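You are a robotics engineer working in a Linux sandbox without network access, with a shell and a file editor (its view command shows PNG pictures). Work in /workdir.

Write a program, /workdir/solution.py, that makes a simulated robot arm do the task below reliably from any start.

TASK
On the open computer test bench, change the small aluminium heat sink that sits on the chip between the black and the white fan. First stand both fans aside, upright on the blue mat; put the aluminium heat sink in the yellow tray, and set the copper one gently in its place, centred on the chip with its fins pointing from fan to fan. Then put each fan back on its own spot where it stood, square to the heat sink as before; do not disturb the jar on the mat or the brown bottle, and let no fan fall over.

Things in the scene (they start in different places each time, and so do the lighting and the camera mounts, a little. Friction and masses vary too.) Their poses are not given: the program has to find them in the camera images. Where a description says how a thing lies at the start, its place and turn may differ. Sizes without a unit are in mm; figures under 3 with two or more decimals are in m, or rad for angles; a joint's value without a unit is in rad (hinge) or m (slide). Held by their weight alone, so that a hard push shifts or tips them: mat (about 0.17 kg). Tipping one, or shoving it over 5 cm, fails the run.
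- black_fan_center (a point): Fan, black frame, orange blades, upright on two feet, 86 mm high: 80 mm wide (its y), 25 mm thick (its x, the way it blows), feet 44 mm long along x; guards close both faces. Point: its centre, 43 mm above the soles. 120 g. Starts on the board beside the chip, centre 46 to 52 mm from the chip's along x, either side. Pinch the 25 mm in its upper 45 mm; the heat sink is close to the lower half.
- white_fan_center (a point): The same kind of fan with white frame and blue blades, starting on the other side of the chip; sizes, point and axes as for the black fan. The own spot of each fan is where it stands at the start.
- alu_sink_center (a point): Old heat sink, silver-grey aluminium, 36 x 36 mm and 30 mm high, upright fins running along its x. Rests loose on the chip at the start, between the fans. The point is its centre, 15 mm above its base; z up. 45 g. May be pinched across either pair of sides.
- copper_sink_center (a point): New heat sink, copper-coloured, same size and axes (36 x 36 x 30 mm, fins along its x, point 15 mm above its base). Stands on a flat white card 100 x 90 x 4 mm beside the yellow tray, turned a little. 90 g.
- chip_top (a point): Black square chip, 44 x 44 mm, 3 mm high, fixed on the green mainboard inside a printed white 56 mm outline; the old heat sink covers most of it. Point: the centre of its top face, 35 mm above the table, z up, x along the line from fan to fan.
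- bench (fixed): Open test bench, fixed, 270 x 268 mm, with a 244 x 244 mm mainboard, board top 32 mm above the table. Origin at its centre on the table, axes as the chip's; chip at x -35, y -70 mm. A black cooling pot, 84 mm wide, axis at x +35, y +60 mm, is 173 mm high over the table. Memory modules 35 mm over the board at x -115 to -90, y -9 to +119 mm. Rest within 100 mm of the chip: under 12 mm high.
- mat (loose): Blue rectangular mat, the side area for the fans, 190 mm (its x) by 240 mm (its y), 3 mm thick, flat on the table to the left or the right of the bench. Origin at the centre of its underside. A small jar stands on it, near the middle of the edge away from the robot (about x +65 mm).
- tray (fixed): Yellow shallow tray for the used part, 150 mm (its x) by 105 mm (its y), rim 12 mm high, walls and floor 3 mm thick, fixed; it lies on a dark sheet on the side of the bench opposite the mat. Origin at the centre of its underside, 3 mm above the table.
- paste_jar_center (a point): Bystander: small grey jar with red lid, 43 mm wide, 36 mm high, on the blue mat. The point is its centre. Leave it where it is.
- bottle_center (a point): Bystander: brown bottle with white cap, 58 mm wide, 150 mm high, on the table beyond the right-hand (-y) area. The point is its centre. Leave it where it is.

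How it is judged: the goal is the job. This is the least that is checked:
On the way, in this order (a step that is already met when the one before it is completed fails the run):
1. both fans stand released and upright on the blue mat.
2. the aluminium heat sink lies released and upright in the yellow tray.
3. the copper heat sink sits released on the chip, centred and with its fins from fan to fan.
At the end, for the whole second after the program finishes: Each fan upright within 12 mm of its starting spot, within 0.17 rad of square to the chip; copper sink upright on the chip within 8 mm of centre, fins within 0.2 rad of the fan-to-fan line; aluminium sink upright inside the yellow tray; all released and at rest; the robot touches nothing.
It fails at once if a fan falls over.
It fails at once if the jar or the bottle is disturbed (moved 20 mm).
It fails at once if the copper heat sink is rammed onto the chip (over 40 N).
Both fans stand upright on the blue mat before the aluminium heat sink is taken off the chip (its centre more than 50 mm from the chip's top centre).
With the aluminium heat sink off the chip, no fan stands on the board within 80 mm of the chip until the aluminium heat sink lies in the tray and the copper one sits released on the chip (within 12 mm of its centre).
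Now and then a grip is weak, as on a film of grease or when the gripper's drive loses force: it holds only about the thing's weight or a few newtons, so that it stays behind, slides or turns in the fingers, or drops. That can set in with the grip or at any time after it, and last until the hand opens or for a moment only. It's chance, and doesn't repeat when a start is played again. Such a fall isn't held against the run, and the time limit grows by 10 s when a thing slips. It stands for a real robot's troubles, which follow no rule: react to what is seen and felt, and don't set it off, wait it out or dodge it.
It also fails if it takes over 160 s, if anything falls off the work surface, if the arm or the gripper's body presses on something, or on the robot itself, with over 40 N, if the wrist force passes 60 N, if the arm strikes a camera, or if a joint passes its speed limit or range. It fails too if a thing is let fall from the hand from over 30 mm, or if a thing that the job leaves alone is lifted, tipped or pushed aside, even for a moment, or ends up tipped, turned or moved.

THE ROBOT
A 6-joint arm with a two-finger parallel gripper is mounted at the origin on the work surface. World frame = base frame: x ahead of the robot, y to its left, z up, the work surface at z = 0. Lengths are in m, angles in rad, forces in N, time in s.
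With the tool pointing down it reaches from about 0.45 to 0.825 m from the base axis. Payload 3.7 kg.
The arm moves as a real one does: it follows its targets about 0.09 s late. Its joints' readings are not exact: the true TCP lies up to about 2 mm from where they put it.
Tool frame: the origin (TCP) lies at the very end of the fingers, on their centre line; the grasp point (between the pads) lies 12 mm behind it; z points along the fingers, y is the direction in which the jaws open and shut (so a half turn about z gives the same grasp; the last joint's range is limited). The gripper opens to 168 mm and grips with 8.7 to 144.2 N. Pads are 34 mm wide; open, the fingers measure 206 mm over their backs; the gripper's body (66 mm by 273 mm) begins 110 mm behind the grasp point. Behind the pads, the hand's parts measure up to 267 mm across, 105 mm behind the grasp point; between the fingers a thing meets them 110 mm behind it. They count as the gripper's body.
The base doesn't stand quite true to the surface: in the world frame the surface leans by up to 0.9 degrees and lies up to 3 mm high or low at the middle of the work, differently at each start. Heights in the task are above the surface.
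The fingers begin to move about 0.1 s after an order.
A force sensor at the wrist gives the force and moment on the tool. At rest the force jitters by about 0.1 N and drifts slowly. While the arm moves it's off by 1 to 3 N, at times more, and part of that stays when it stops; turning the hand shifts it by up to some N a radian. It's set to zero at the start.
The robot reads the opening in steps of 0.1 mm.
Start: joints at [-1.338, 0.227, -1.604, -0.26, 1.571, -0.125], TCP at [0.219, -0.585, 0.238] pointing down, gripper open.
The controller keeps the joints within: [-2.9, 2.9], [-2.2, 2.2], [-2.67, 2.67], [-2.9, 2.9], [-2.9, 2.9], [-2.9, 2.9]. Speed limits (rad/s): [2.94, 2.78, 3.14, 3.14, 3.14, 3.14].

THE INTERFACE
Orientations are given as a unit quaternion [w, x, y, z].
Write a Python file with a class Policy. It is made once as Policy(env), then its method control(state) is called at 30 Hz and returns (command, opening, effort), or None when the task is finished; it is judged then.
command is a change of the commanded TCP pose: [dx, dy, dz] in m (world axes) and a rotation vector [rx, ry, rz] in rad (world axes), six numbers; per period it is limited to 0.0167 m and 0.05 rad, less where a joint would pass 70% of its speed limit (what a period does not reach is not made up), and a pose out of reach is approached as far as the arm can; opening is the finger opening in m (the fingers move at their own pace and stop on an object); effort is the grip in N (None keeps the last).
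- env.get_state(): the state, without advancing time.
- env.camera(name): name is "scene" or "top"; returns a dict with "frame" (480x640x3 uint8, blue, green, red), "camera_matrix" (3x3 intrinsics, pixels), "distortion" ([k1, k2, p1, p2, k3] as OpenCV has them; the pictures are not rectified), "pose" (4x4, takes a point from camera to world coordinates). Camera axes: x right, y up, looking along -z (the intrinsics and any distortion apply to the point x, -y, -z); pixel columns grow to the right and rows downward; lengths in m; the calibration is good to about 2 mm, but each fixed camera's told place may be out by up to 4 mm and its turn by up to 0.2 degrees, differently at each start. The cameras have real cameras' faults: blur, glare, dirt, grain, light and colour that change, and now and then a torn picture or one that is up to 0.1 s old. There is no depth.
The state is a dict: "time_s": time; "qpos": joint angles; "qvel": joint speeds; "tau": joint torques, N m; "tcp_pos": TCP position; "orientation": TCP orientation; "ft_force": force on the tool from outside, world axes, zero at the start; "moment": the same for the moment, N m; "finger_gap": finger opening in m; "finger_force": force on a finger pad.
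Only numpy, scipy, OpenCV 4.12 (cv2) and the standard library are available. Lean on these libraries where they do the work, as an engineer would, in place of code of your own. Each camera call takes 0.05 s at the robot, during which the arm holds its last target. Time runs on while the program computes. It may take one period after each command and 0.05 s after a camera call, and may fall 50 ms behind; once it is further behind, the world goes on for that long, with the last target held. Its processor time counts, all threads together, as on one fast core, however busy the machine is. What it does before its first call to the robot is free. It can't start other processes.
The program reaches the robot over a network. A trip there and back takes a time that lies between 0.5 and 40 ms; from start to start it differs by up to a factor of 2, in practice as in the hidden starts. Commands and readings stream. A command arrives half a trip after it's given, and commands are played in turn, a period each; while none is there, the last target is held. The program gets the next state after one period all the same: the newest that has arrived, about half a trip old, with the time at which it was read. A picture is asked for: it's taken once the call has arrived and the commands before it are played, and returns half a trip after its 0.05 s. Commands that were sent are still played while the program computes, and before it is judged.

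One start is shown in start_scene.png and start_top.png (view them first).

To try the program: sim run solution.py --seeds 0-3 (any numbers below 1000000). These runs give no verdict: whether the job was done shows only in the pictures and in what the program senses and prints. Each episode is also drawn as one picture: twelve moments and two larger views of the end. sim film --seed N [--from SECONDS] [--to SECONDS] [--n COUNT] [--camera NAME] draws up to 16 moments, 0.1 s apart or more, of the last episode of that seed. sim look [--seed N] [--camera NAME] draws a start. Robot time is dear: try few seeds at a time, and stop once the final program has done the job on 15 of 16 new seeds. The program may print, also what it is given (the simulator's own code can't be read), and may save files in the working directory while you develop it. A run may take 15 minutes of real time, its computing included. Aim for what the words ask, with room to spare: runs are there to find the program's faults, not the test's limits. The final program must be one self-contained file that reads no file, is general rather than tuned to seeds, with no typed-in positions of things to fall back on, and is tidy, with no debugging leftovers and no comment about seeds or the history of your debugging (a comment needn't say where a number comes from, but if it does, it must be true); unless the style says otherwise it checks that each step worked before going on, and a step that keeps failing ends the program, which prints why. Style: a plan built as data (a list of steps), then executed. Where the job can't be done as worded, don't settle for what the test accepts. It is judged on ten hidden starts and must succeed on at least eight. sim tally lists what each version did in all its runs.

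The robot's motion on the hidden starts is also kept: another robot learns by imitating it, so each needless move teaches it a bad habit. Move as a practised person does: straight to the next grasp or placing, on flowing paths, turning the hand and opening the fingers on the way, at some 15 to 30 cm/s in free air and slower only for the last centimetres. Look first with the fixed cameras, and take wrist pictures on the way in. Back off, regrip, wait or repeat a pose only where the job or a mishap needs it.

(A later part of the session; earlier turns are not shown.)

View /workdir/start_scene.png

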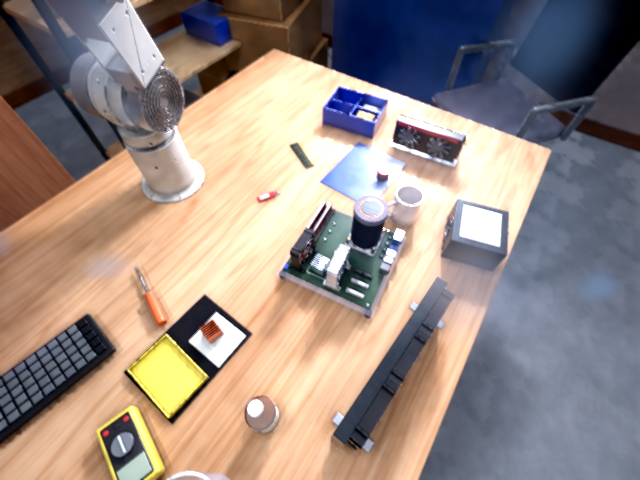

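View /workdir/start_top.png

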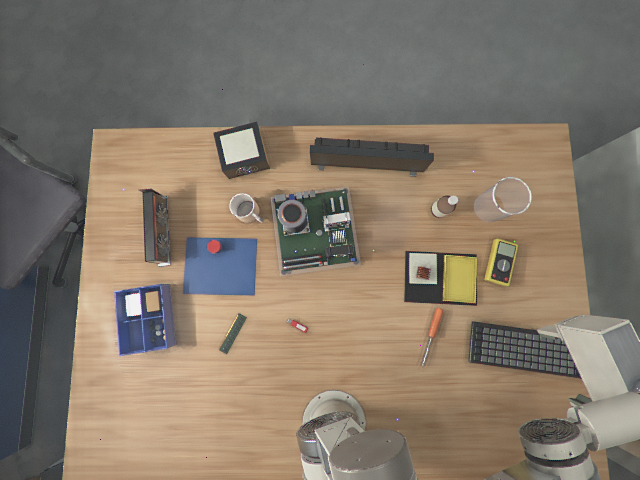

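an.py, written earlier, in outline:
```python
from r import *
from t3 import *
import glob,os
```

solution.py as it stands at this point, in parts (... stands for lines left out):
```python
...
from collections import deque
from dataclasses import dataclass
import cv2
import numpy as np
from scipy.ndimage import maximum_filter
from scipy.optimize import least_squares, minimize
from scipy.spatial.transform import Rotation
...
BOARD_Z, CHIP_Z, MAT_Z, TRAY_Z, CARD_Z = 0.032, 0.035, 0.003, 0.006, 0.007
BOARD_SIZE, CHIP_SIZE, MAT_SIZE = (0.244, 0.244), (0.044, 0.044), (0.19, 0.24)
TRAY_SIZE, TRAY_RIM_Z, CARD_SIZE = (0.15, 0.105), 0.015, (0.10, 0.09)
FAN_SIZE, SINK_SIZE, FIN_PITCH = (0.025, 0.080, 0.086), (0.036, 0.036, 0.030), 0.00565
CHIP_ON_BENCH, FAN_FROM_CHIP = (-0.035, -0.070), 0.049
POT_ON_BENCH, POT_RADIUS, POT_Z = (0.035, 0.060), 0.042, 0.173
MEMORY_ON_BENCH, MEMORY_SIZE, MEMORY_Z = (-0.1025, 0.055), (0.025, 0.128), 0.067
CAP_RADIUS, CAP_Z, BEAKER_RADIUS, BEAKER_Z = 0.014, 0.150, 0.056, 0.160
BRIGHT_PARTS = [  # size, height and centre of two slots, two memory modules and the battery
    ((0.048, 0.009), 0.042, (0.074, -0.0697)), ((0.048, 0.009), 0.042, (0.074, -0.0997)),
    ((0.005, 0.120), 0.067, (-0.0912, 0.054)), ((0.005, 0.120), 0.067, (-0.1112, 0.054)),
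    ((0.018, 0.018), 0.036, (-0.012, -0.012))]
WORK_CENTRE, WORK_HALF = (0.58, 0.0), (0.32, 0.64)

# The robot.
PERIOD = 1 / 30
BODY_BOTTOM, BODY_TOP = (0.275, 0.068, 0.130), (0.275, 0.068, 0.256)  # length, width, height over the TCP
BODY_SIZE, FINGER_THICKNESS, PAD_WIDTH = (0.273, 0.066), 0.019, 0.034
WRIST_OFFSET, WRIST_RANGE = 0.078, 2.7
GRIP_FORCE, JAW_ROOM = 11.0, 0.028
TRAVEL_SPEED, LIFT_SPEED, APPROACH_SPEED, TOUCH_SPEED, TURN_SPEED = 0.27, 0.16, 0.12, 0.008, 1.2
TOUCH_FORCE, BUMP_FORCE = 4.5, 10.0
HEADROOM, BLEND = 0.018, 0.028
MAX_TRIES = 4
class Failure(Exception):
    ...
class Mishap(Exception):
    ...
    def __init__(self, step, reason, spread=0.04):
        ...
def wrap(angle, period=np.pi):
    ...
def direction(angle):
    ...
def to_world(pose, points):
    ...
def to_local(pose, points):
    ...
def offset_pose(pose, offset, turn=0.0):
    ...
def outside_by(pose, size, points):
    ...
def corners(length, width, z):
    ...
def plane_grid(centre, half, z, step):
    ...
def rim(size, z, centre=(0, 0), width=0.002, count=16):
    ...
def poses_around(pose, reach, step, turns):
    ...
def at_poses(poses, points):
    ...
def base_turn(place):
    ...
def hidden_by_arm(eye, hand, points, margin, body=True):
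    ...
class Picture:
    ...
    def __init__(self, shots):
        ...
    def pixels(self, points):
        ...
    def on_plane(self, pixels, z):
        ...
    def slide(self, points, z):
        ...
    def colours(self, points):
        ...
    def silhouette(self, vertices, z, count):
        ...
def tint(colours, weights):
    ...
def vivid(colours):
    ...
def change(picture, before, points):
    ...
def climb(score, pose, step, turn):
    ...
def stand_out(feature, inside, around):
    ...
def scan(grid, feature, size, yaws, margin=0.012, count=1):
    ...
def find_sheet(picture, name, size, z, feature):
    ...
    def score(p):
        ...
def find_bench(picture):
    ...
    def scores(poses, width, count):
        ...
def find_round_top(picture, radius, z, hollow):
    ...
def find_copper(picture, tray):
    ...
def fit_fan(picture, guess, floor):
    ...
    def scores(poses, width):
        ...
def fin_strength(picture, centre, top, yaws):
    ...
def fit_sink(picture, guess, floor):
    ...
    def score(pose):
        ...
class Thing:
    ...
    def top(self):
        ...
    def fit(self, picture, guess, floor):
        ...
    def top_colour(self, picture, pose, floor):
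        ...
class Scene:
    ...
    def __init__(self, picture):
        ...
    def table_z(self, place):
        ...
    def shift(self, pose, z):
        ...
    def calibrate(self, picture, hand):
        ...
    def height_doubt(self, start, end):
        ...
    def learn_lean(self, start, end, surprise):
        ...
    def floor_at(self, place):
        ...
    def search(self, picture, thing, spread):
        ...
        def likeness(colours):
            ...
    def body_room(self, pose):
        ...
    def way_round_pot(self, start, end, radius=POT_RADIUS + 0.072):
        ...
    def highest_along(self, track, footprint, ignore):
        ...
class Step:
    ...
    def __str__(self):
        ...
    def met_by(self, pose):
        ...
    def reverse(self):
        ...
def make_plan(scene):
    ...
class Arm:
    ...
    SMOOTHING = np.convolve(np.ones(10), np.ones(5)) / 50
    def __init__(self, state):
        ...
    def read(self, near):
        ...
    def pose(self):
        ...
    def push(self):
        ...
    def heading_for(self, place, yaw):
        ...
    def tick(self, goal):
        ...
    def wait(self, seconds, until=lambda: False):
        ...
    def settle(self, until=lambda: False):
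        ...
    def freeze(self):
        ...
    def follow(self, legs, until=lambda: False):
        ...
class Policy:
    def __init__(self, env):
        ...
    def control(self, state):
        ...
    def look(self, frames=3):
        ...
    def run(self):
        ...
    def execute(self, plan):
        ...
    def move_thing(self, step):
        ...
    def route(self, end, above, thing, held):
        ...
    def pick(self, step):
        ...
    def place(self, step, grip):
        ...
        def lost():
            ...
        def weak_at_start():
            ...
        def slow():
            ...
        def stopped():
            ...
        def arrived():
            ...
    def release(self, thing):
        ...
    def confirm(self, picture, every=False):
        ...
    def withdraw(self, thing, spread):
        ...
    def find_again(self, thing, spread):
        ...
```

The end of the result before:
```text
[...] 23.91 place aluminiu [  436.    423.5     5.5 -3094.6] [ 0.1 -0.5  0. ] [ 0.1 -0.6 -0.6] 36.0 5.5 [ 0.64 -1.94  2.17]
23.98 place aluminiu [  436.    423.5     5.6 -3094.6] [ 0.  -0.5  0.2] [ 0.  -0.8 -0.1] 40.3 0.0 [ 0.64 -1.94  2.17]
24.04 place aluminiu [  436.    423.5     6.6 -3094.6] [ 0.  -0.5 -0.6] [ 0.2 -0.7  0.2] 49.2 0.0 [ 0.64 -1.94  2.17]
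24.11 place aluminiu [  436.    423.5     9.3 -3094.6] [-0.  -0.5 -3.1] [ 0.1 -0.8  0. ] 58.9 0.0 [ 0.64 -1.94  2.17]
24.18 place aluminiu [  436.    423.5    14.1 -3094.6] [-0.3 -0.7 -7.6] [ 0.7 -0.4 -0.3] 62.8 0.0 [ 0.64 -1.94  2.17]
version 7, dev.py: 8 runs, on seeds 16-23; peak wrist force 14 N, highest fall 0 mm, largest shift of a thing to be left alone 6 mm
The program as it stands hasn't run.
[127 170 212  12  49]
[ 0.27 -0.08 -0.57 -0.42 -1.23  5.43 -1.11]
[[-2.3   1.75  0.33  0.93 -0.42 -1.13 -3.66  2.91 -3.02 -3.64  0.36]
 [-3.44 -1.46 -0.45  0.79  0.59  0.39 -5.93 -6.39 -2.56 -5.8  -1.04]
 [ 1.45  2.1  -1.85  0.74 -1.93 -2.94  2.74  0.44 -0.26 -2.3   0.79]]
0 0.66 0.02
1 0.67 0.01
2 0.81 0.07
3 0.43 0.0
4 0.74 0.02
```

```bash
cd /workdir; sed -i 's/(0.275, 0.068, 0.130), (0.275, 0.068, 0.256)/(0.274, 0.067, 0.129), (0.275, 0.0685, 0.2615)/' solution.py
cat > weak.py <<'E'
from an import *
for n in sorted(glob.glob('runs/*')):
    log,_=rd(os.path.basename(n)[:-4]);prev=None;t0=0;last=''
    for st,p,o,tag in log:
        if tag!=last:t0=st['time_s'];last=tag
        w=tag.startswith('place') and o==0 and st['finger_force']<9.5
        if w and not prev: seg=[tag,st['time_s']-t0,st['time_s'],[]]
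        if w: seg[3].append(st['finger_force'])
        if prev and not w: print(n,seg[0],'%.1f after grip, t=%.1f, n=%d, F=%.1f'%(seg[1],seg[2],len(seg[3]),np.median(seg[3])))
        prev=w
E
python3 weak.py; python3 an.py 11 > an.txt; cat an.txt
```

View /workdir/pics/a.png

```text
runs/0.42637.pkl place aluminium sink to the tray 0.1 after grip, t=19.1, n=13, F=1.1
runs/0.42901.pkl place aluminium sink to the tray 3.2 after grip, t=19.9, n=18, F=2.6
runs/0.43033.pkl place aluminium sink to the tray 0.1 after grip, t=16.9, n=20, F=2.4
runs/0.43033.pkl place aluminium sink to the tray 0.6 after grip, t=19.3, n=133, F=5.5
runs/0.41857.pkl [-1.93 -3.54  1.95]
   near fan to the mat [ 0.52 -0.38] side 3.1 [0.24 9.05] 2.2
   far fan to the mat [ 0.52 -0.27] side -0.1 [0.85 0.74] 3.5
   aluminium sink to the tr [0.43 0.37] side -0.6 [-0.14 -0.32] 6.5
   copper sink to the chip [ 0.59 -0.06] side 0.9 [ 0.3  -1.05] 7.2
   far fan to its own spot [ 0.64 -0.07] side 0.2 [ 0.41 -0.93] 3.5
   near fan to its own spot [ 0.54 -0.06] side 0.3 [2.6  0.41] 1.8
runs/0.42637.pkl [ 1.42 -1.82  3.14]
   near fan to the mat [0.41 0.38] side 1.5 [1.67 7.24] 2.0
   far fan to the mat [0.42 0.27] side 0.7 [1.12 3.27] 3.9
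   aluminium sink to the tr [ 0.56 -0.38] side -0.9 [ 1.33 -5.95] 8.3
   copper sink to a turn at [ 0.57 -0.26] side 1.1 [ 27.34 -13.85] 0.3
   copper sink to the chip [ 0.5  -0.07] side -0.6 [ 0.15 -4.04] 7.4
   far fan to its own spot [ 0.55 -0.07] side 1.1 [1.35 0.1 ] 3.4
   near fan to its own spot [ 0.45 -0.07] side 1.8 [1.36 2.37] 1.4
runs/0.42696.pkl [ 0.29 -0.74 -1.42]
   near fan to the mat [0.43 0.43] side 0.2 [1.7  2.16] 2.3
   far fan to the mat [0.44 0.32] side 0.8 [ 0.29 -1.45] 4.3
   aluminium sink to the tr [ 0.56 -0.31] side 0.5 [-0.43 -2.42] 5.3
   copper sink to the chip [ 0.5  -0.04] side -0.6 [-0.16 -2.69] 3.4
   far fan to its own spot [ 0.55 -0.04] side 0.4 [ 0.72 -1.46] 2.8
   near fan to its own spot [ 0.45 -0.04] side -1.0 [ 1.94 -0.63] 1.2
runs/0.42901.pkl [0.96 0.92 0.84]
   near fan to the mat [ 0.42 -0.26] side -1.4 [ 0.67 -4.72] 3.5
   far fan to the mat [ 0.42 -0.15] side -1.4 [ 0.88 -3.31] 2.0
   aluminium sink to the tr [0.52 0.44] side -1.2 [0.06 1.58] 5.3
   copper sink to a turn at [0.49 0.32] side -0.1 [1.98 5.59] 0.1
   copper sink to the chip [0.5  0.04] side 0.0 [ 1.53 -2.68] 5.8
   far fan to its own spot [0.55 0.04] side -1.0 [1.21 0.15] 1.6
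   near fan to its own spot [0.45 0.05] side -0.0 [ 0.83 -1.35] 3.9
runs/0.43033.pkl [ 0.25  0.84 -1.84]
   near fan to the mat [ 0.57 -0.36] side -1.4 [ 1.08 -4.15] 2.2
   far fan to the mat [ 0.56 -0.25] side -1.6 [0.64 8.05] 1.6
   aluminium sink to the tr [ 0.63 -0.04] side -0.7 [1.86 3.84] 0.1
   aluminium sink to the tr [0.44 0.42] side -0.8 [ 2.61 -1.69] 6.7
   copper sink to the chip [ 0.63 -0.04] side 3.1 [ 1.84 -4.37] 5.7
   far fan to its own spot [ 0.68 -0.05] side 0.6 [3.23 6.08] 1.5
   near fan to its own spot [ 0.58 -0.03] side -1.8 [ 1.61 -0.33] 3.3
runs/0.43518.pkl [-0.85  0.58 -2.21]
   near fan to the mat [ 0.46 -0.32] side -1.1 [ 0.77 -4.52] 2.9
   far fan to the mat [ 0.45 -0.21] side -0.7 [ 0.62 -2.03] 1.8
   aluminium sink to the tr [0.51 0.3 ] side -0.8 [-0.44  1.91] 6.2
   copper sink to the chip [ 0.5  -0.01] side 0.6 [ 0.91 -1.35] 10.2
   far fan to its own spot [ 0.55 -0.01] side 0.7 [ 1.88 -2.19] 1.4
   near fan to its own spot [ 0.45 -0.01] side -1.4 [ 0.14 -0.8 ] 2.7
runs/0.43597.pkl [-2.85 -6.37  2.99]
   near fan to the mat [0.53 0.39] side 6.3 [-1.47 -0.59] 1.9
   far fan to the mat [0.54 0.28] side -0.4 [-0.6   1.03] 4.2
   aluminium sink to the tr [ 0.46 -0.26] side -0.9 [ 2.59 -2.96] 8.9
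   copper sink to the chip [ 0.58 -0.03] side -0.7 [-0.17 -2.57] 5.8
   far fan to its own spot [ 0.63 -0.04] side -0.3 [1.2 0.4] 4.1
   near fan to its own spot [ 0.54 -0.03] side -0.8 [1.64 0.13] 1.4
runs/0.44894.pkl [ 3.23 -6.47 -0.01]
   near fan to the mat [ 0.5 -0.3] side 6.0 [1.22 2.87] 1.8
   far fan to the mat [ 0.49 -0.19] side -0.5 [ 0.48 -1.02] 3.1
   aluminium sink to the tr [0.56 0.42] side -0.4 [-0.84  2.72] 5.5
   copper sink to the chip [ 0.57 -0.01] side -1.1 [-0.35  0.17] 6.5
   far fan to its own spot [ 0.62 -0.01] side -0.9 [0.52 0.19] 3.7
   near fan to its own spot [ 0.52 -0.01] side -0.7 [ 1.84 -0.68] 1.7
runs/0.45887.pkl [-3.32 -2.5  -0.71]
   near fan to the mat [0.41 0.31] side 2.4 [0.65 1.86] 3.3
   far fan to the mat [0.42 0.2 ] side -2.1 [-0.26  3.33] 1.8
   aluminium sink to the tr [ 0.51 -0.37] side -1.5 [0.75 0.78] 6.1
   copper sink to the chip [ 0.48 -0.11] side -1.7 [ 0.91 -1.27] 3.0
   far fan to its own spot [ 0.53 -0.12] side -1.2 [ 1.4 -0.1] 1.6
   near fan to its own spot [ 0.42 -0.11] side -0.0 [1.86 6.14] 2.7
runs/0.46194.pkl [-3.38 -5.92 -2.4 ]
   near fan to the mat [ 0.56 -0.33] side 5.8 [ 1.76 -3.42] 2.5
   far fan to the mat [ 0.56 -0.22] side 0.6 [1.02 6.36] 1.7
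   aluminium sink to the tr [0.56 0.44] side -0.3 [-0.36  0.83] 3.6
   copper sink to the chip [ 0.63 -0.02] side 1.4 [ 2.54 -0.87] 8.0
   far fan to its own spot [ 0.67 -0.03] side -0.4 [2.23 2.11] 1.7
   near fan to its own spot [ 0.58 -0.01] side -2.3 [2.34 0.38] 3.6
runs/0.46486.pkl [ 0.5  -1.19  0.63]
   near fan to the mat [0.54 0.43] side 1.0 [-1.5   1.13] 3.9
   far fan to the mat [0.55 0.32] side 0.3 [0.11 7.39] 1.9
   aluminium sink to the tr [ 0.49 -0.17] side -1.0 [ 1.46 -2.18] 6.0
   copper sink to the chip [ 0.61 -0.02] side -1.3 [-0.28  3.86] 4.5
   far fan to its own spot [ 0.66 -0.03] side -0.8 [1.94 2.23] 1.8
   near fan to its own spot [ 0.56 -0.01] side 0.4 [ 1.22 -0.42] 3.4
```

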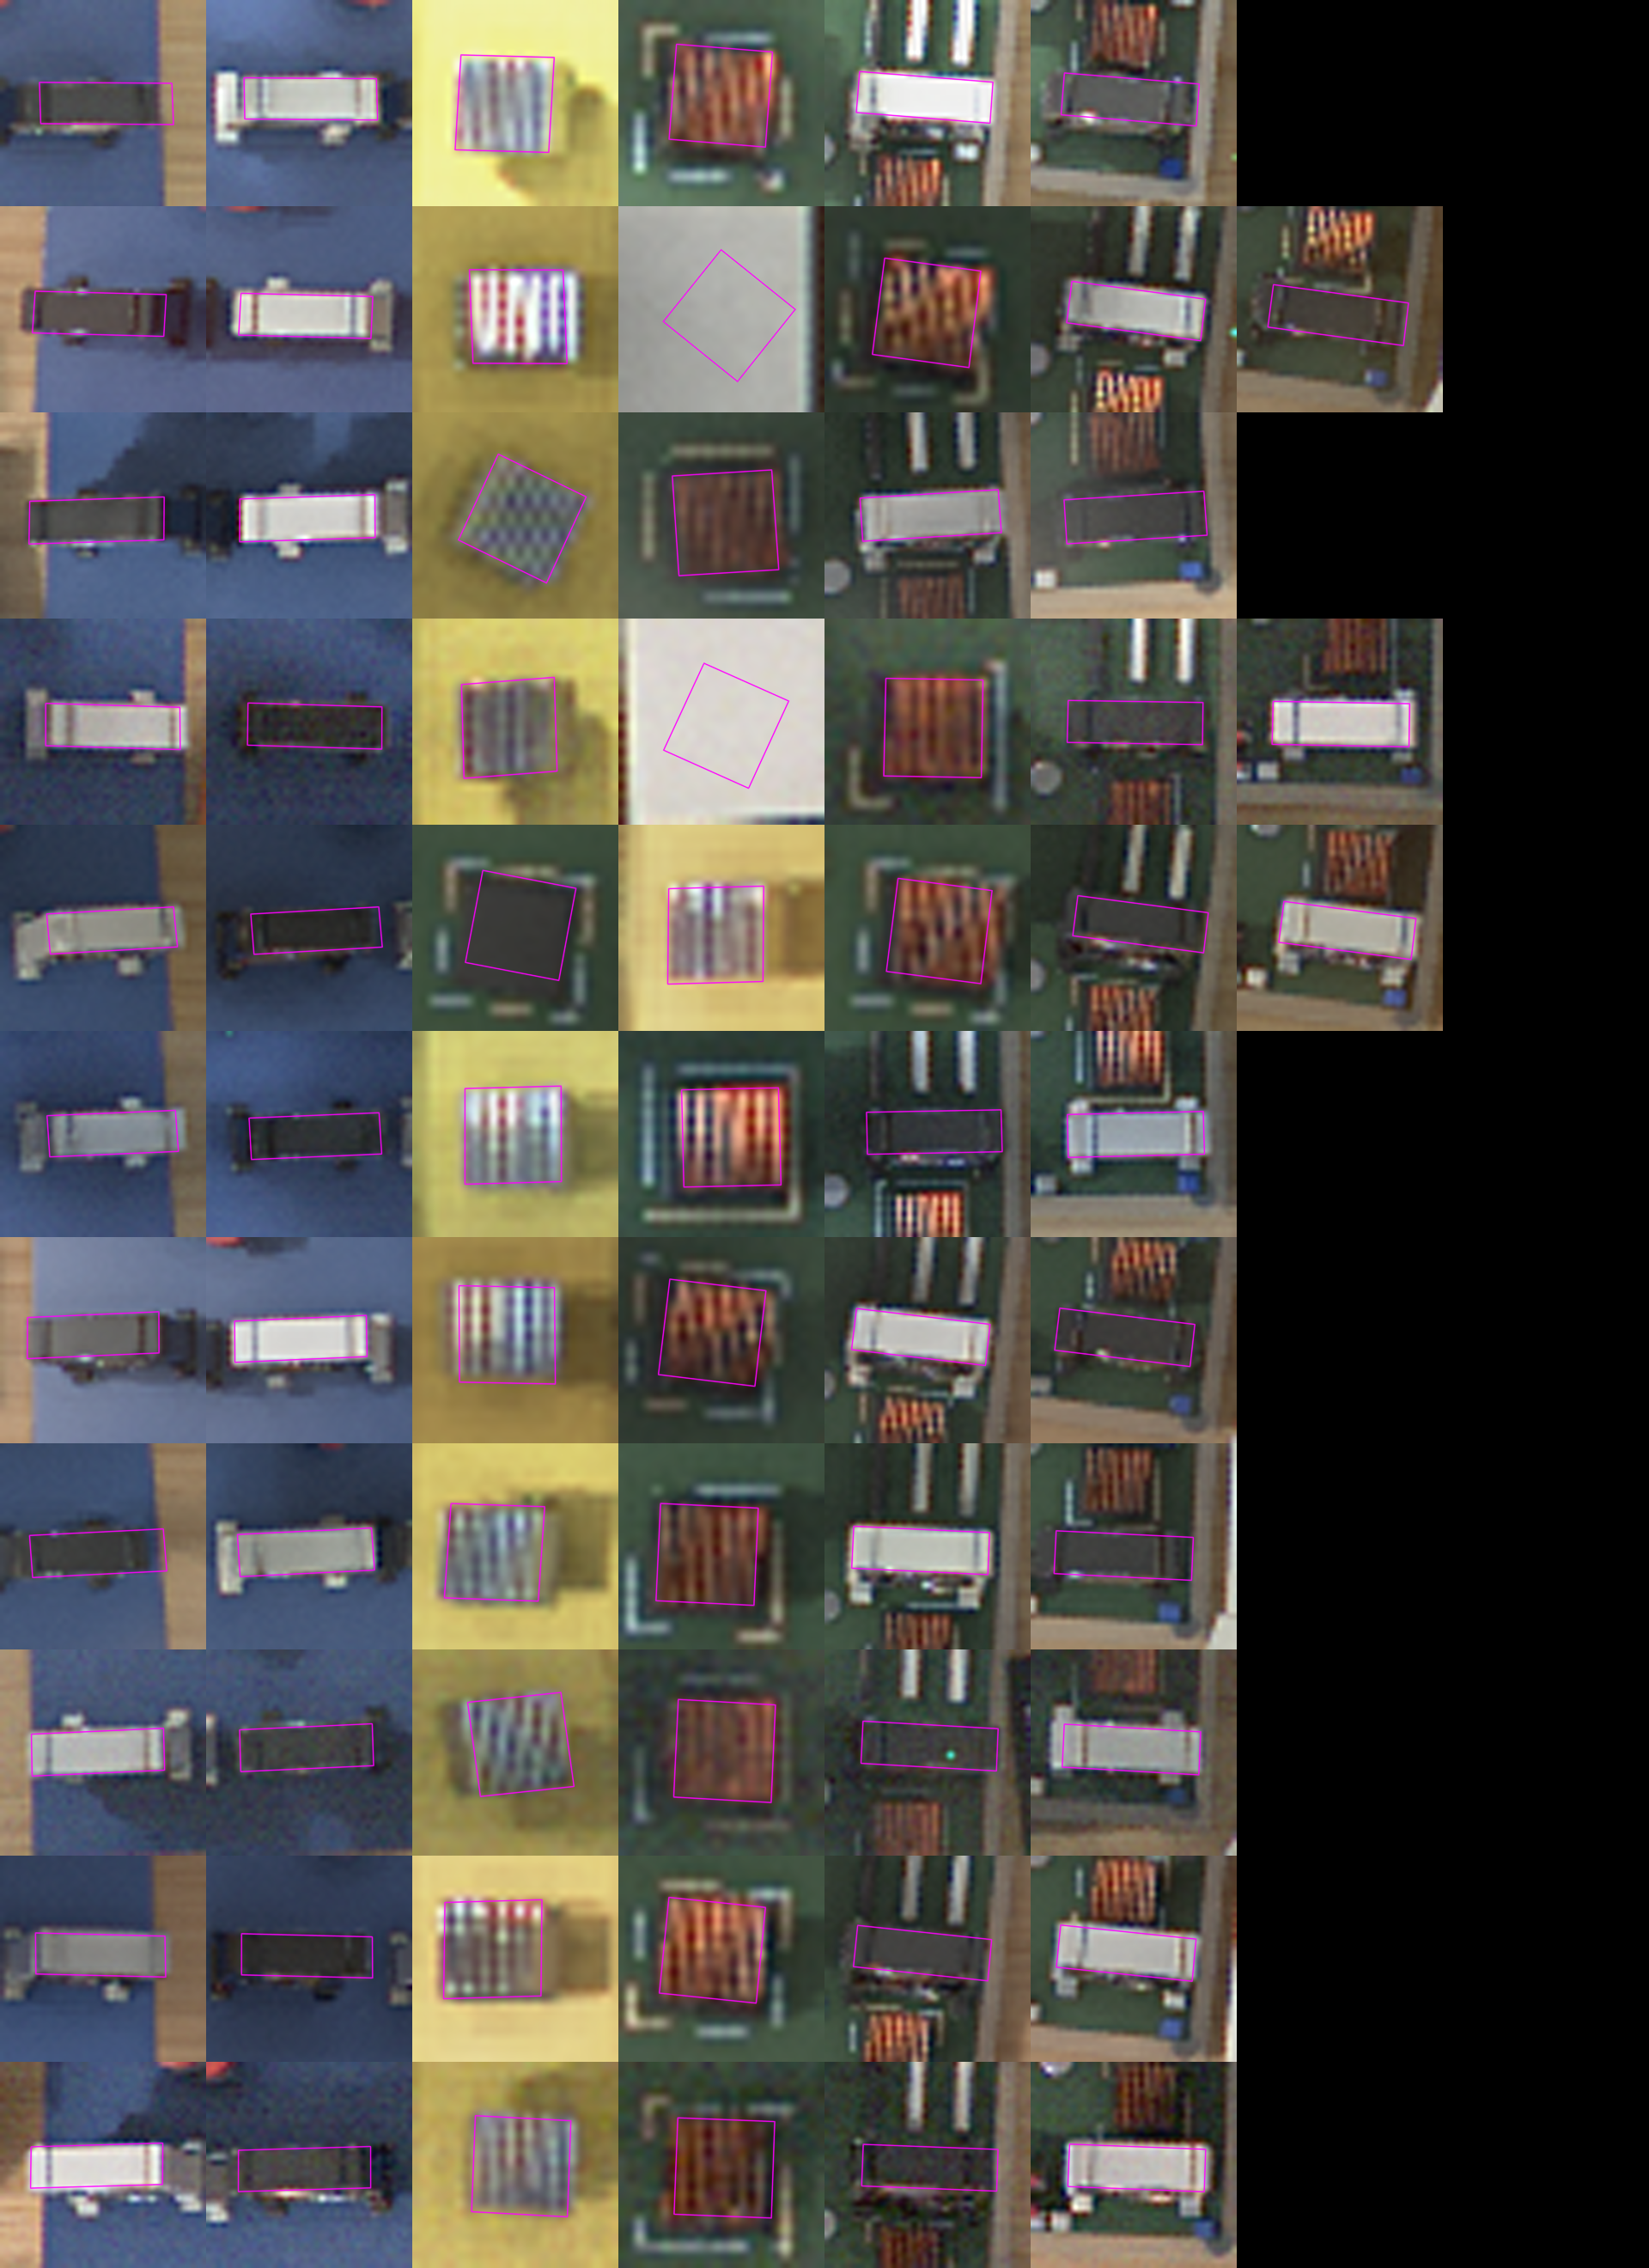

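```bash
cd /workdir; cat > ff.py <<'E'
from an import *
cases=[]
for n in sorted(glob.glob('runs/*')):
    log,pics=rd(os.path.basename(n)[:-4]);P=[(st['time_s'],Picture(sh),Arm(st).pose) for _,st,sh in pics];S=Scene(P[0][1])
    for t,v,h in P[1:]:
        if h[2]<.1:S.calibrate(v,h)
    for th in S.fans:
        obs=[(P[0][1],th.pose.copy(),th.floor)]
        for _,tag,t0,h0,t1,h1 in [e for e in events(log) if th.name in e[1]]:
            fl=S.floor_at(h1);side=to_local(h0[[0,1,3]],(th.pose+S.shift(th.pose,th.top))[:2])[1];turn=np.pi*round((th.pose[2]-h0[3])/np.pi)
            th.floor=fl;p=offset_pose(h1[[0,1,3]],(0,side),turn);th.pose=p-S.shift(p,th.top)
            ts=[e[2] for e in events(log) if th.name in e[1] and e[2]>t1]+[1e9]
            obs+=[(v,th.pose.copy(),fl) for t,v,h in P if t1<t<ts[0] and not hidden_by_arm(v.eye,h,to_world(th.pose,corners(*th.size[:2],th.top)),.005).any()][:2]
        cases.append((th.colour.mean()>100,obs))
pickle.dump(cases,open('data/fans.pkl','wb'))
E
python3 ff.py; cat > ff2.py <<'E'
from an import *
cases=pickle.load(open('data/fans.pkl','rb'))
def mk(L,widths,mode):
  def fit(picture,guess,floor):
    top=floor+.086
    side=np.sign(to_local(guess,picture.eye[:2])[1]);par=abs(to_local(guess,picture.eye[:2])[1])*.086/1.1
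    def scores(poses):
        pts=np.concatenate([rim((.025,L),top,width=w,count=6) for w in widths],2)
        sides=vivid(picture.colours(at_poses(poses,pts)).mean(3));steps=np.linalg.norm(sides[:,:,0]-sides[:,:,1],axis=-1)
        w=np.ones(4);near=3 if side>0 else 2
        if mode: 
            k=min(1,par/.004)*mode;w[near]-=k;w[5-near]+=k
        ins=sides[:,:,0];uneven=np.linalg.norm(ins-np.average(ins,1,weights=w)[:,None],axis=-1)
        return np.sqrt(steps)@w/4-.5*np.sqrt(uneven@w/4)
    poses=poses_around(guess,.006,.002,(-.06,0,.06));p=climb(lambda p:scores(p)[0],poses[scores(poses).argmax()],.001,.02);return p,scores(p)[0]/2.8
  return fit
def ev(name,fit):
    E={0:[],1:[]};R=[]
    for white,obs in cases:
        r=[fit(*o) for o in obs];d=np.array([(q[0]-o[1]) for q,o in zip(r,obs)])*1000;R+=[q[1] for q in r]
        E[int(white)]+=[[*(x-d[0]),o[2]] for x,o in zip(d[1:],obs[1:])]
    o=name
    for k in E:
        e=np.array(E[k])
        for fl in(.003,.032):
            q=e[e[:,3]==fl];o+=' | y %.1f/%.1f x %.1f yaw %d'%(np.sqrt((q[:,1]**2).mean()),abs(q[:,1]).max(),np.sqrt((q[:,0]**2).mean()),abs(q[:,2]).max())
    print(o,'min %.1f'%min(R))
ev('old',fit_fan)
for L in(.08,.082):
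  for ws in((.002,),(.0015,.004),(.002,.004,.006)):
    for m in(0,.6,1): ev(f'{L} {len(ws)} {m}',mk(L,ws,m))
E
python3 ff2.py
```

```text
old | y 5.3/9.0 x 0.9 yaw 60 | y 2.4/6.1 x 2.1 yaw 74 | y 2.9/4.8 x 1.0 yaw 21 | y 1.7/6.2 x 1.2 yaw 28 min 1.2
0.08 1 0 | y 5.4/9.1 x 1.5 yaw 88 | y 2.7/6.3 x 2.6 yaw 110 | y 2.7/4.5 x 1.0 yaw 45 | y 1.7/6.2 x 1.2 yaw 34 min 1.3
0.08 1 0.6 | y 4.7/8.1 x 1.6 yaw 77 | y 1.4/2.4 x 2.7 yaw 113 | y 2.3/4.8 x 1.0 yaw 42 | y 0.4/1.0 x 1.2 yaw 35 min 1.3
0.08 1 1 | y 4.1/7.5 x 1.8 yaw 76 | y 1.2/2.3 x 2.7 yaw 106 | y 2.1/4.8 x 1.0 yaw 41 | y 0.6/1.6 x 1.2 yaw 32 min 1.3
0.08 2 0 | y 5.0/8.7 x 2.8 yaw 105 | y 2.9/6.8 x 3.0 yaw 64 | y 2.5/3.8 x 1.0 yaw 42 | y 1.7/6.5 x 1.3 yaw 29 min 1.3
0.08 2 0.6 | y 4.4/8.2 x 3.0 yaw 76 | y 1.3/2.0 x 3.1 yaw 83 | y 2.3/4.4 x 1.0 yaw 39 | y 0.6/1.2 x 1.2 yaw 32 min 1.3
0.08 2 1 | y 4.0/7.4 x 3.1 yaw 62 | y 1.2/2.0 x 3.2 yaw 105 | y 2.1/4.6 x 1.0 yaw 31 | y 0.4/0.9 x 1.3 yaw 42 min 1.3
0.08 3 0 | y 4.2/7.8 x 2.4 yaw 119 | y 2.4/5.1 x 3.2 yaw 183 | y 1.9/2.6 x 1.0 yaw 51 | y 0.6/1.7 x 1.1 yaw 32 min 1.4
0.08 3 0.6 | y 5.0/9.6 x 2.1 yaw 64 | y 2.0/4.3 x 3.4 yaw 110 | y 1.9/3.3 x 1.1 yaw 41 | y 0.3/0.6 x 1.1 yaw 29 min 1.4
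0.08 3 1 | y 4.4/8.4 x 2.1 yaw 75 | y 1.7/3.7 x 3.3 yaw 85 | y 2.2/4.9 x 1.1 yaw 57 | y 0.4/1.1 x 1.0 yaw 45 min 1.4
0.082 1 0 | y 4.3/7.8 x 2.5 yaw 137 | y 2.1/6.7 x 3.3 yaw 103 | y 2.5/3.8 x 1.0 yaw 32 | y 1.6/5.9 x 1.2 yaw 33 min 1.2
0.082 1 0.6 | y 3.9/7.5 x 2.9 yaw 70 | y 1.2/2.1 x 3.3 yaw 136 | y 1.8/3.5 x 0.9 yaw 34 | y 0.6/1.8 x 1.2 yaw 31 min 1.3
0.082 1 1 | y 3.9/7.2 x 3.0 yaw 77 | y 1.1/2.2 x 3.3 yaw 111 | y 1.4/2.9 x 1.0 yaw 34 | y 0.3/0.7 x 1.1 yaw 42 min 1.3
0.082 2 0 | y 4.2/8.2 x 3.0 yaw 129 | y 1.4/3.2 x 3.4 yaw 170 | y 2.3/4.3 x 1.0 yaw 25 | y 1.2/4.4 x 1.4 yaw 31 min 1.3
0.082 2 0.6 | y 3.7/6.5 x 3.2 yaw 127 | y 1.3/2.7 x 3.4 yaw 141 | y 1.8/3.8 x 1.0 yaw 35 | y 0.5/0.9 x 1.3 yaw 45 min 1.3
0.082 2 1 | y 3.9/7.4 x 3.3 yaw 72 | y 1.2/2.4 x 3.5 yaw 129 | y 1.5/3.2 x 1.0 yaw 38 | y 0.4/0.9 x 1.2 yaw 64 min 1.3
0.082 3 0 | y 3.3/7.1 x 3.1 yaw 125 | y 1.1/1.9 x 3.4 yaw 161 | y 2.0/4.1 x 1.0 yaw 22 | y 1.4/5.4 x 1.2 yaw 39 min 1.4
0.082 3 0.6 | y 3.4/6.5 x 3.1 yaw 119 | y 1.7/3.2 x 3.8 yaw 162 | y 1.7/4.0 x 1.1 yaw 37 | y 0.5/1.0 x 1.1 yaw 33 min 1.5
0.082 3 1 | y 3.7/7.6 x 3.2 yaw 137 | y 2.8/10.1 x 4.0 yaw 199 | y 1.5/3.7 x 1.1 yaw 49 | y 0.6/1.7 x 1.0 yaw 49 min 1.6
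```

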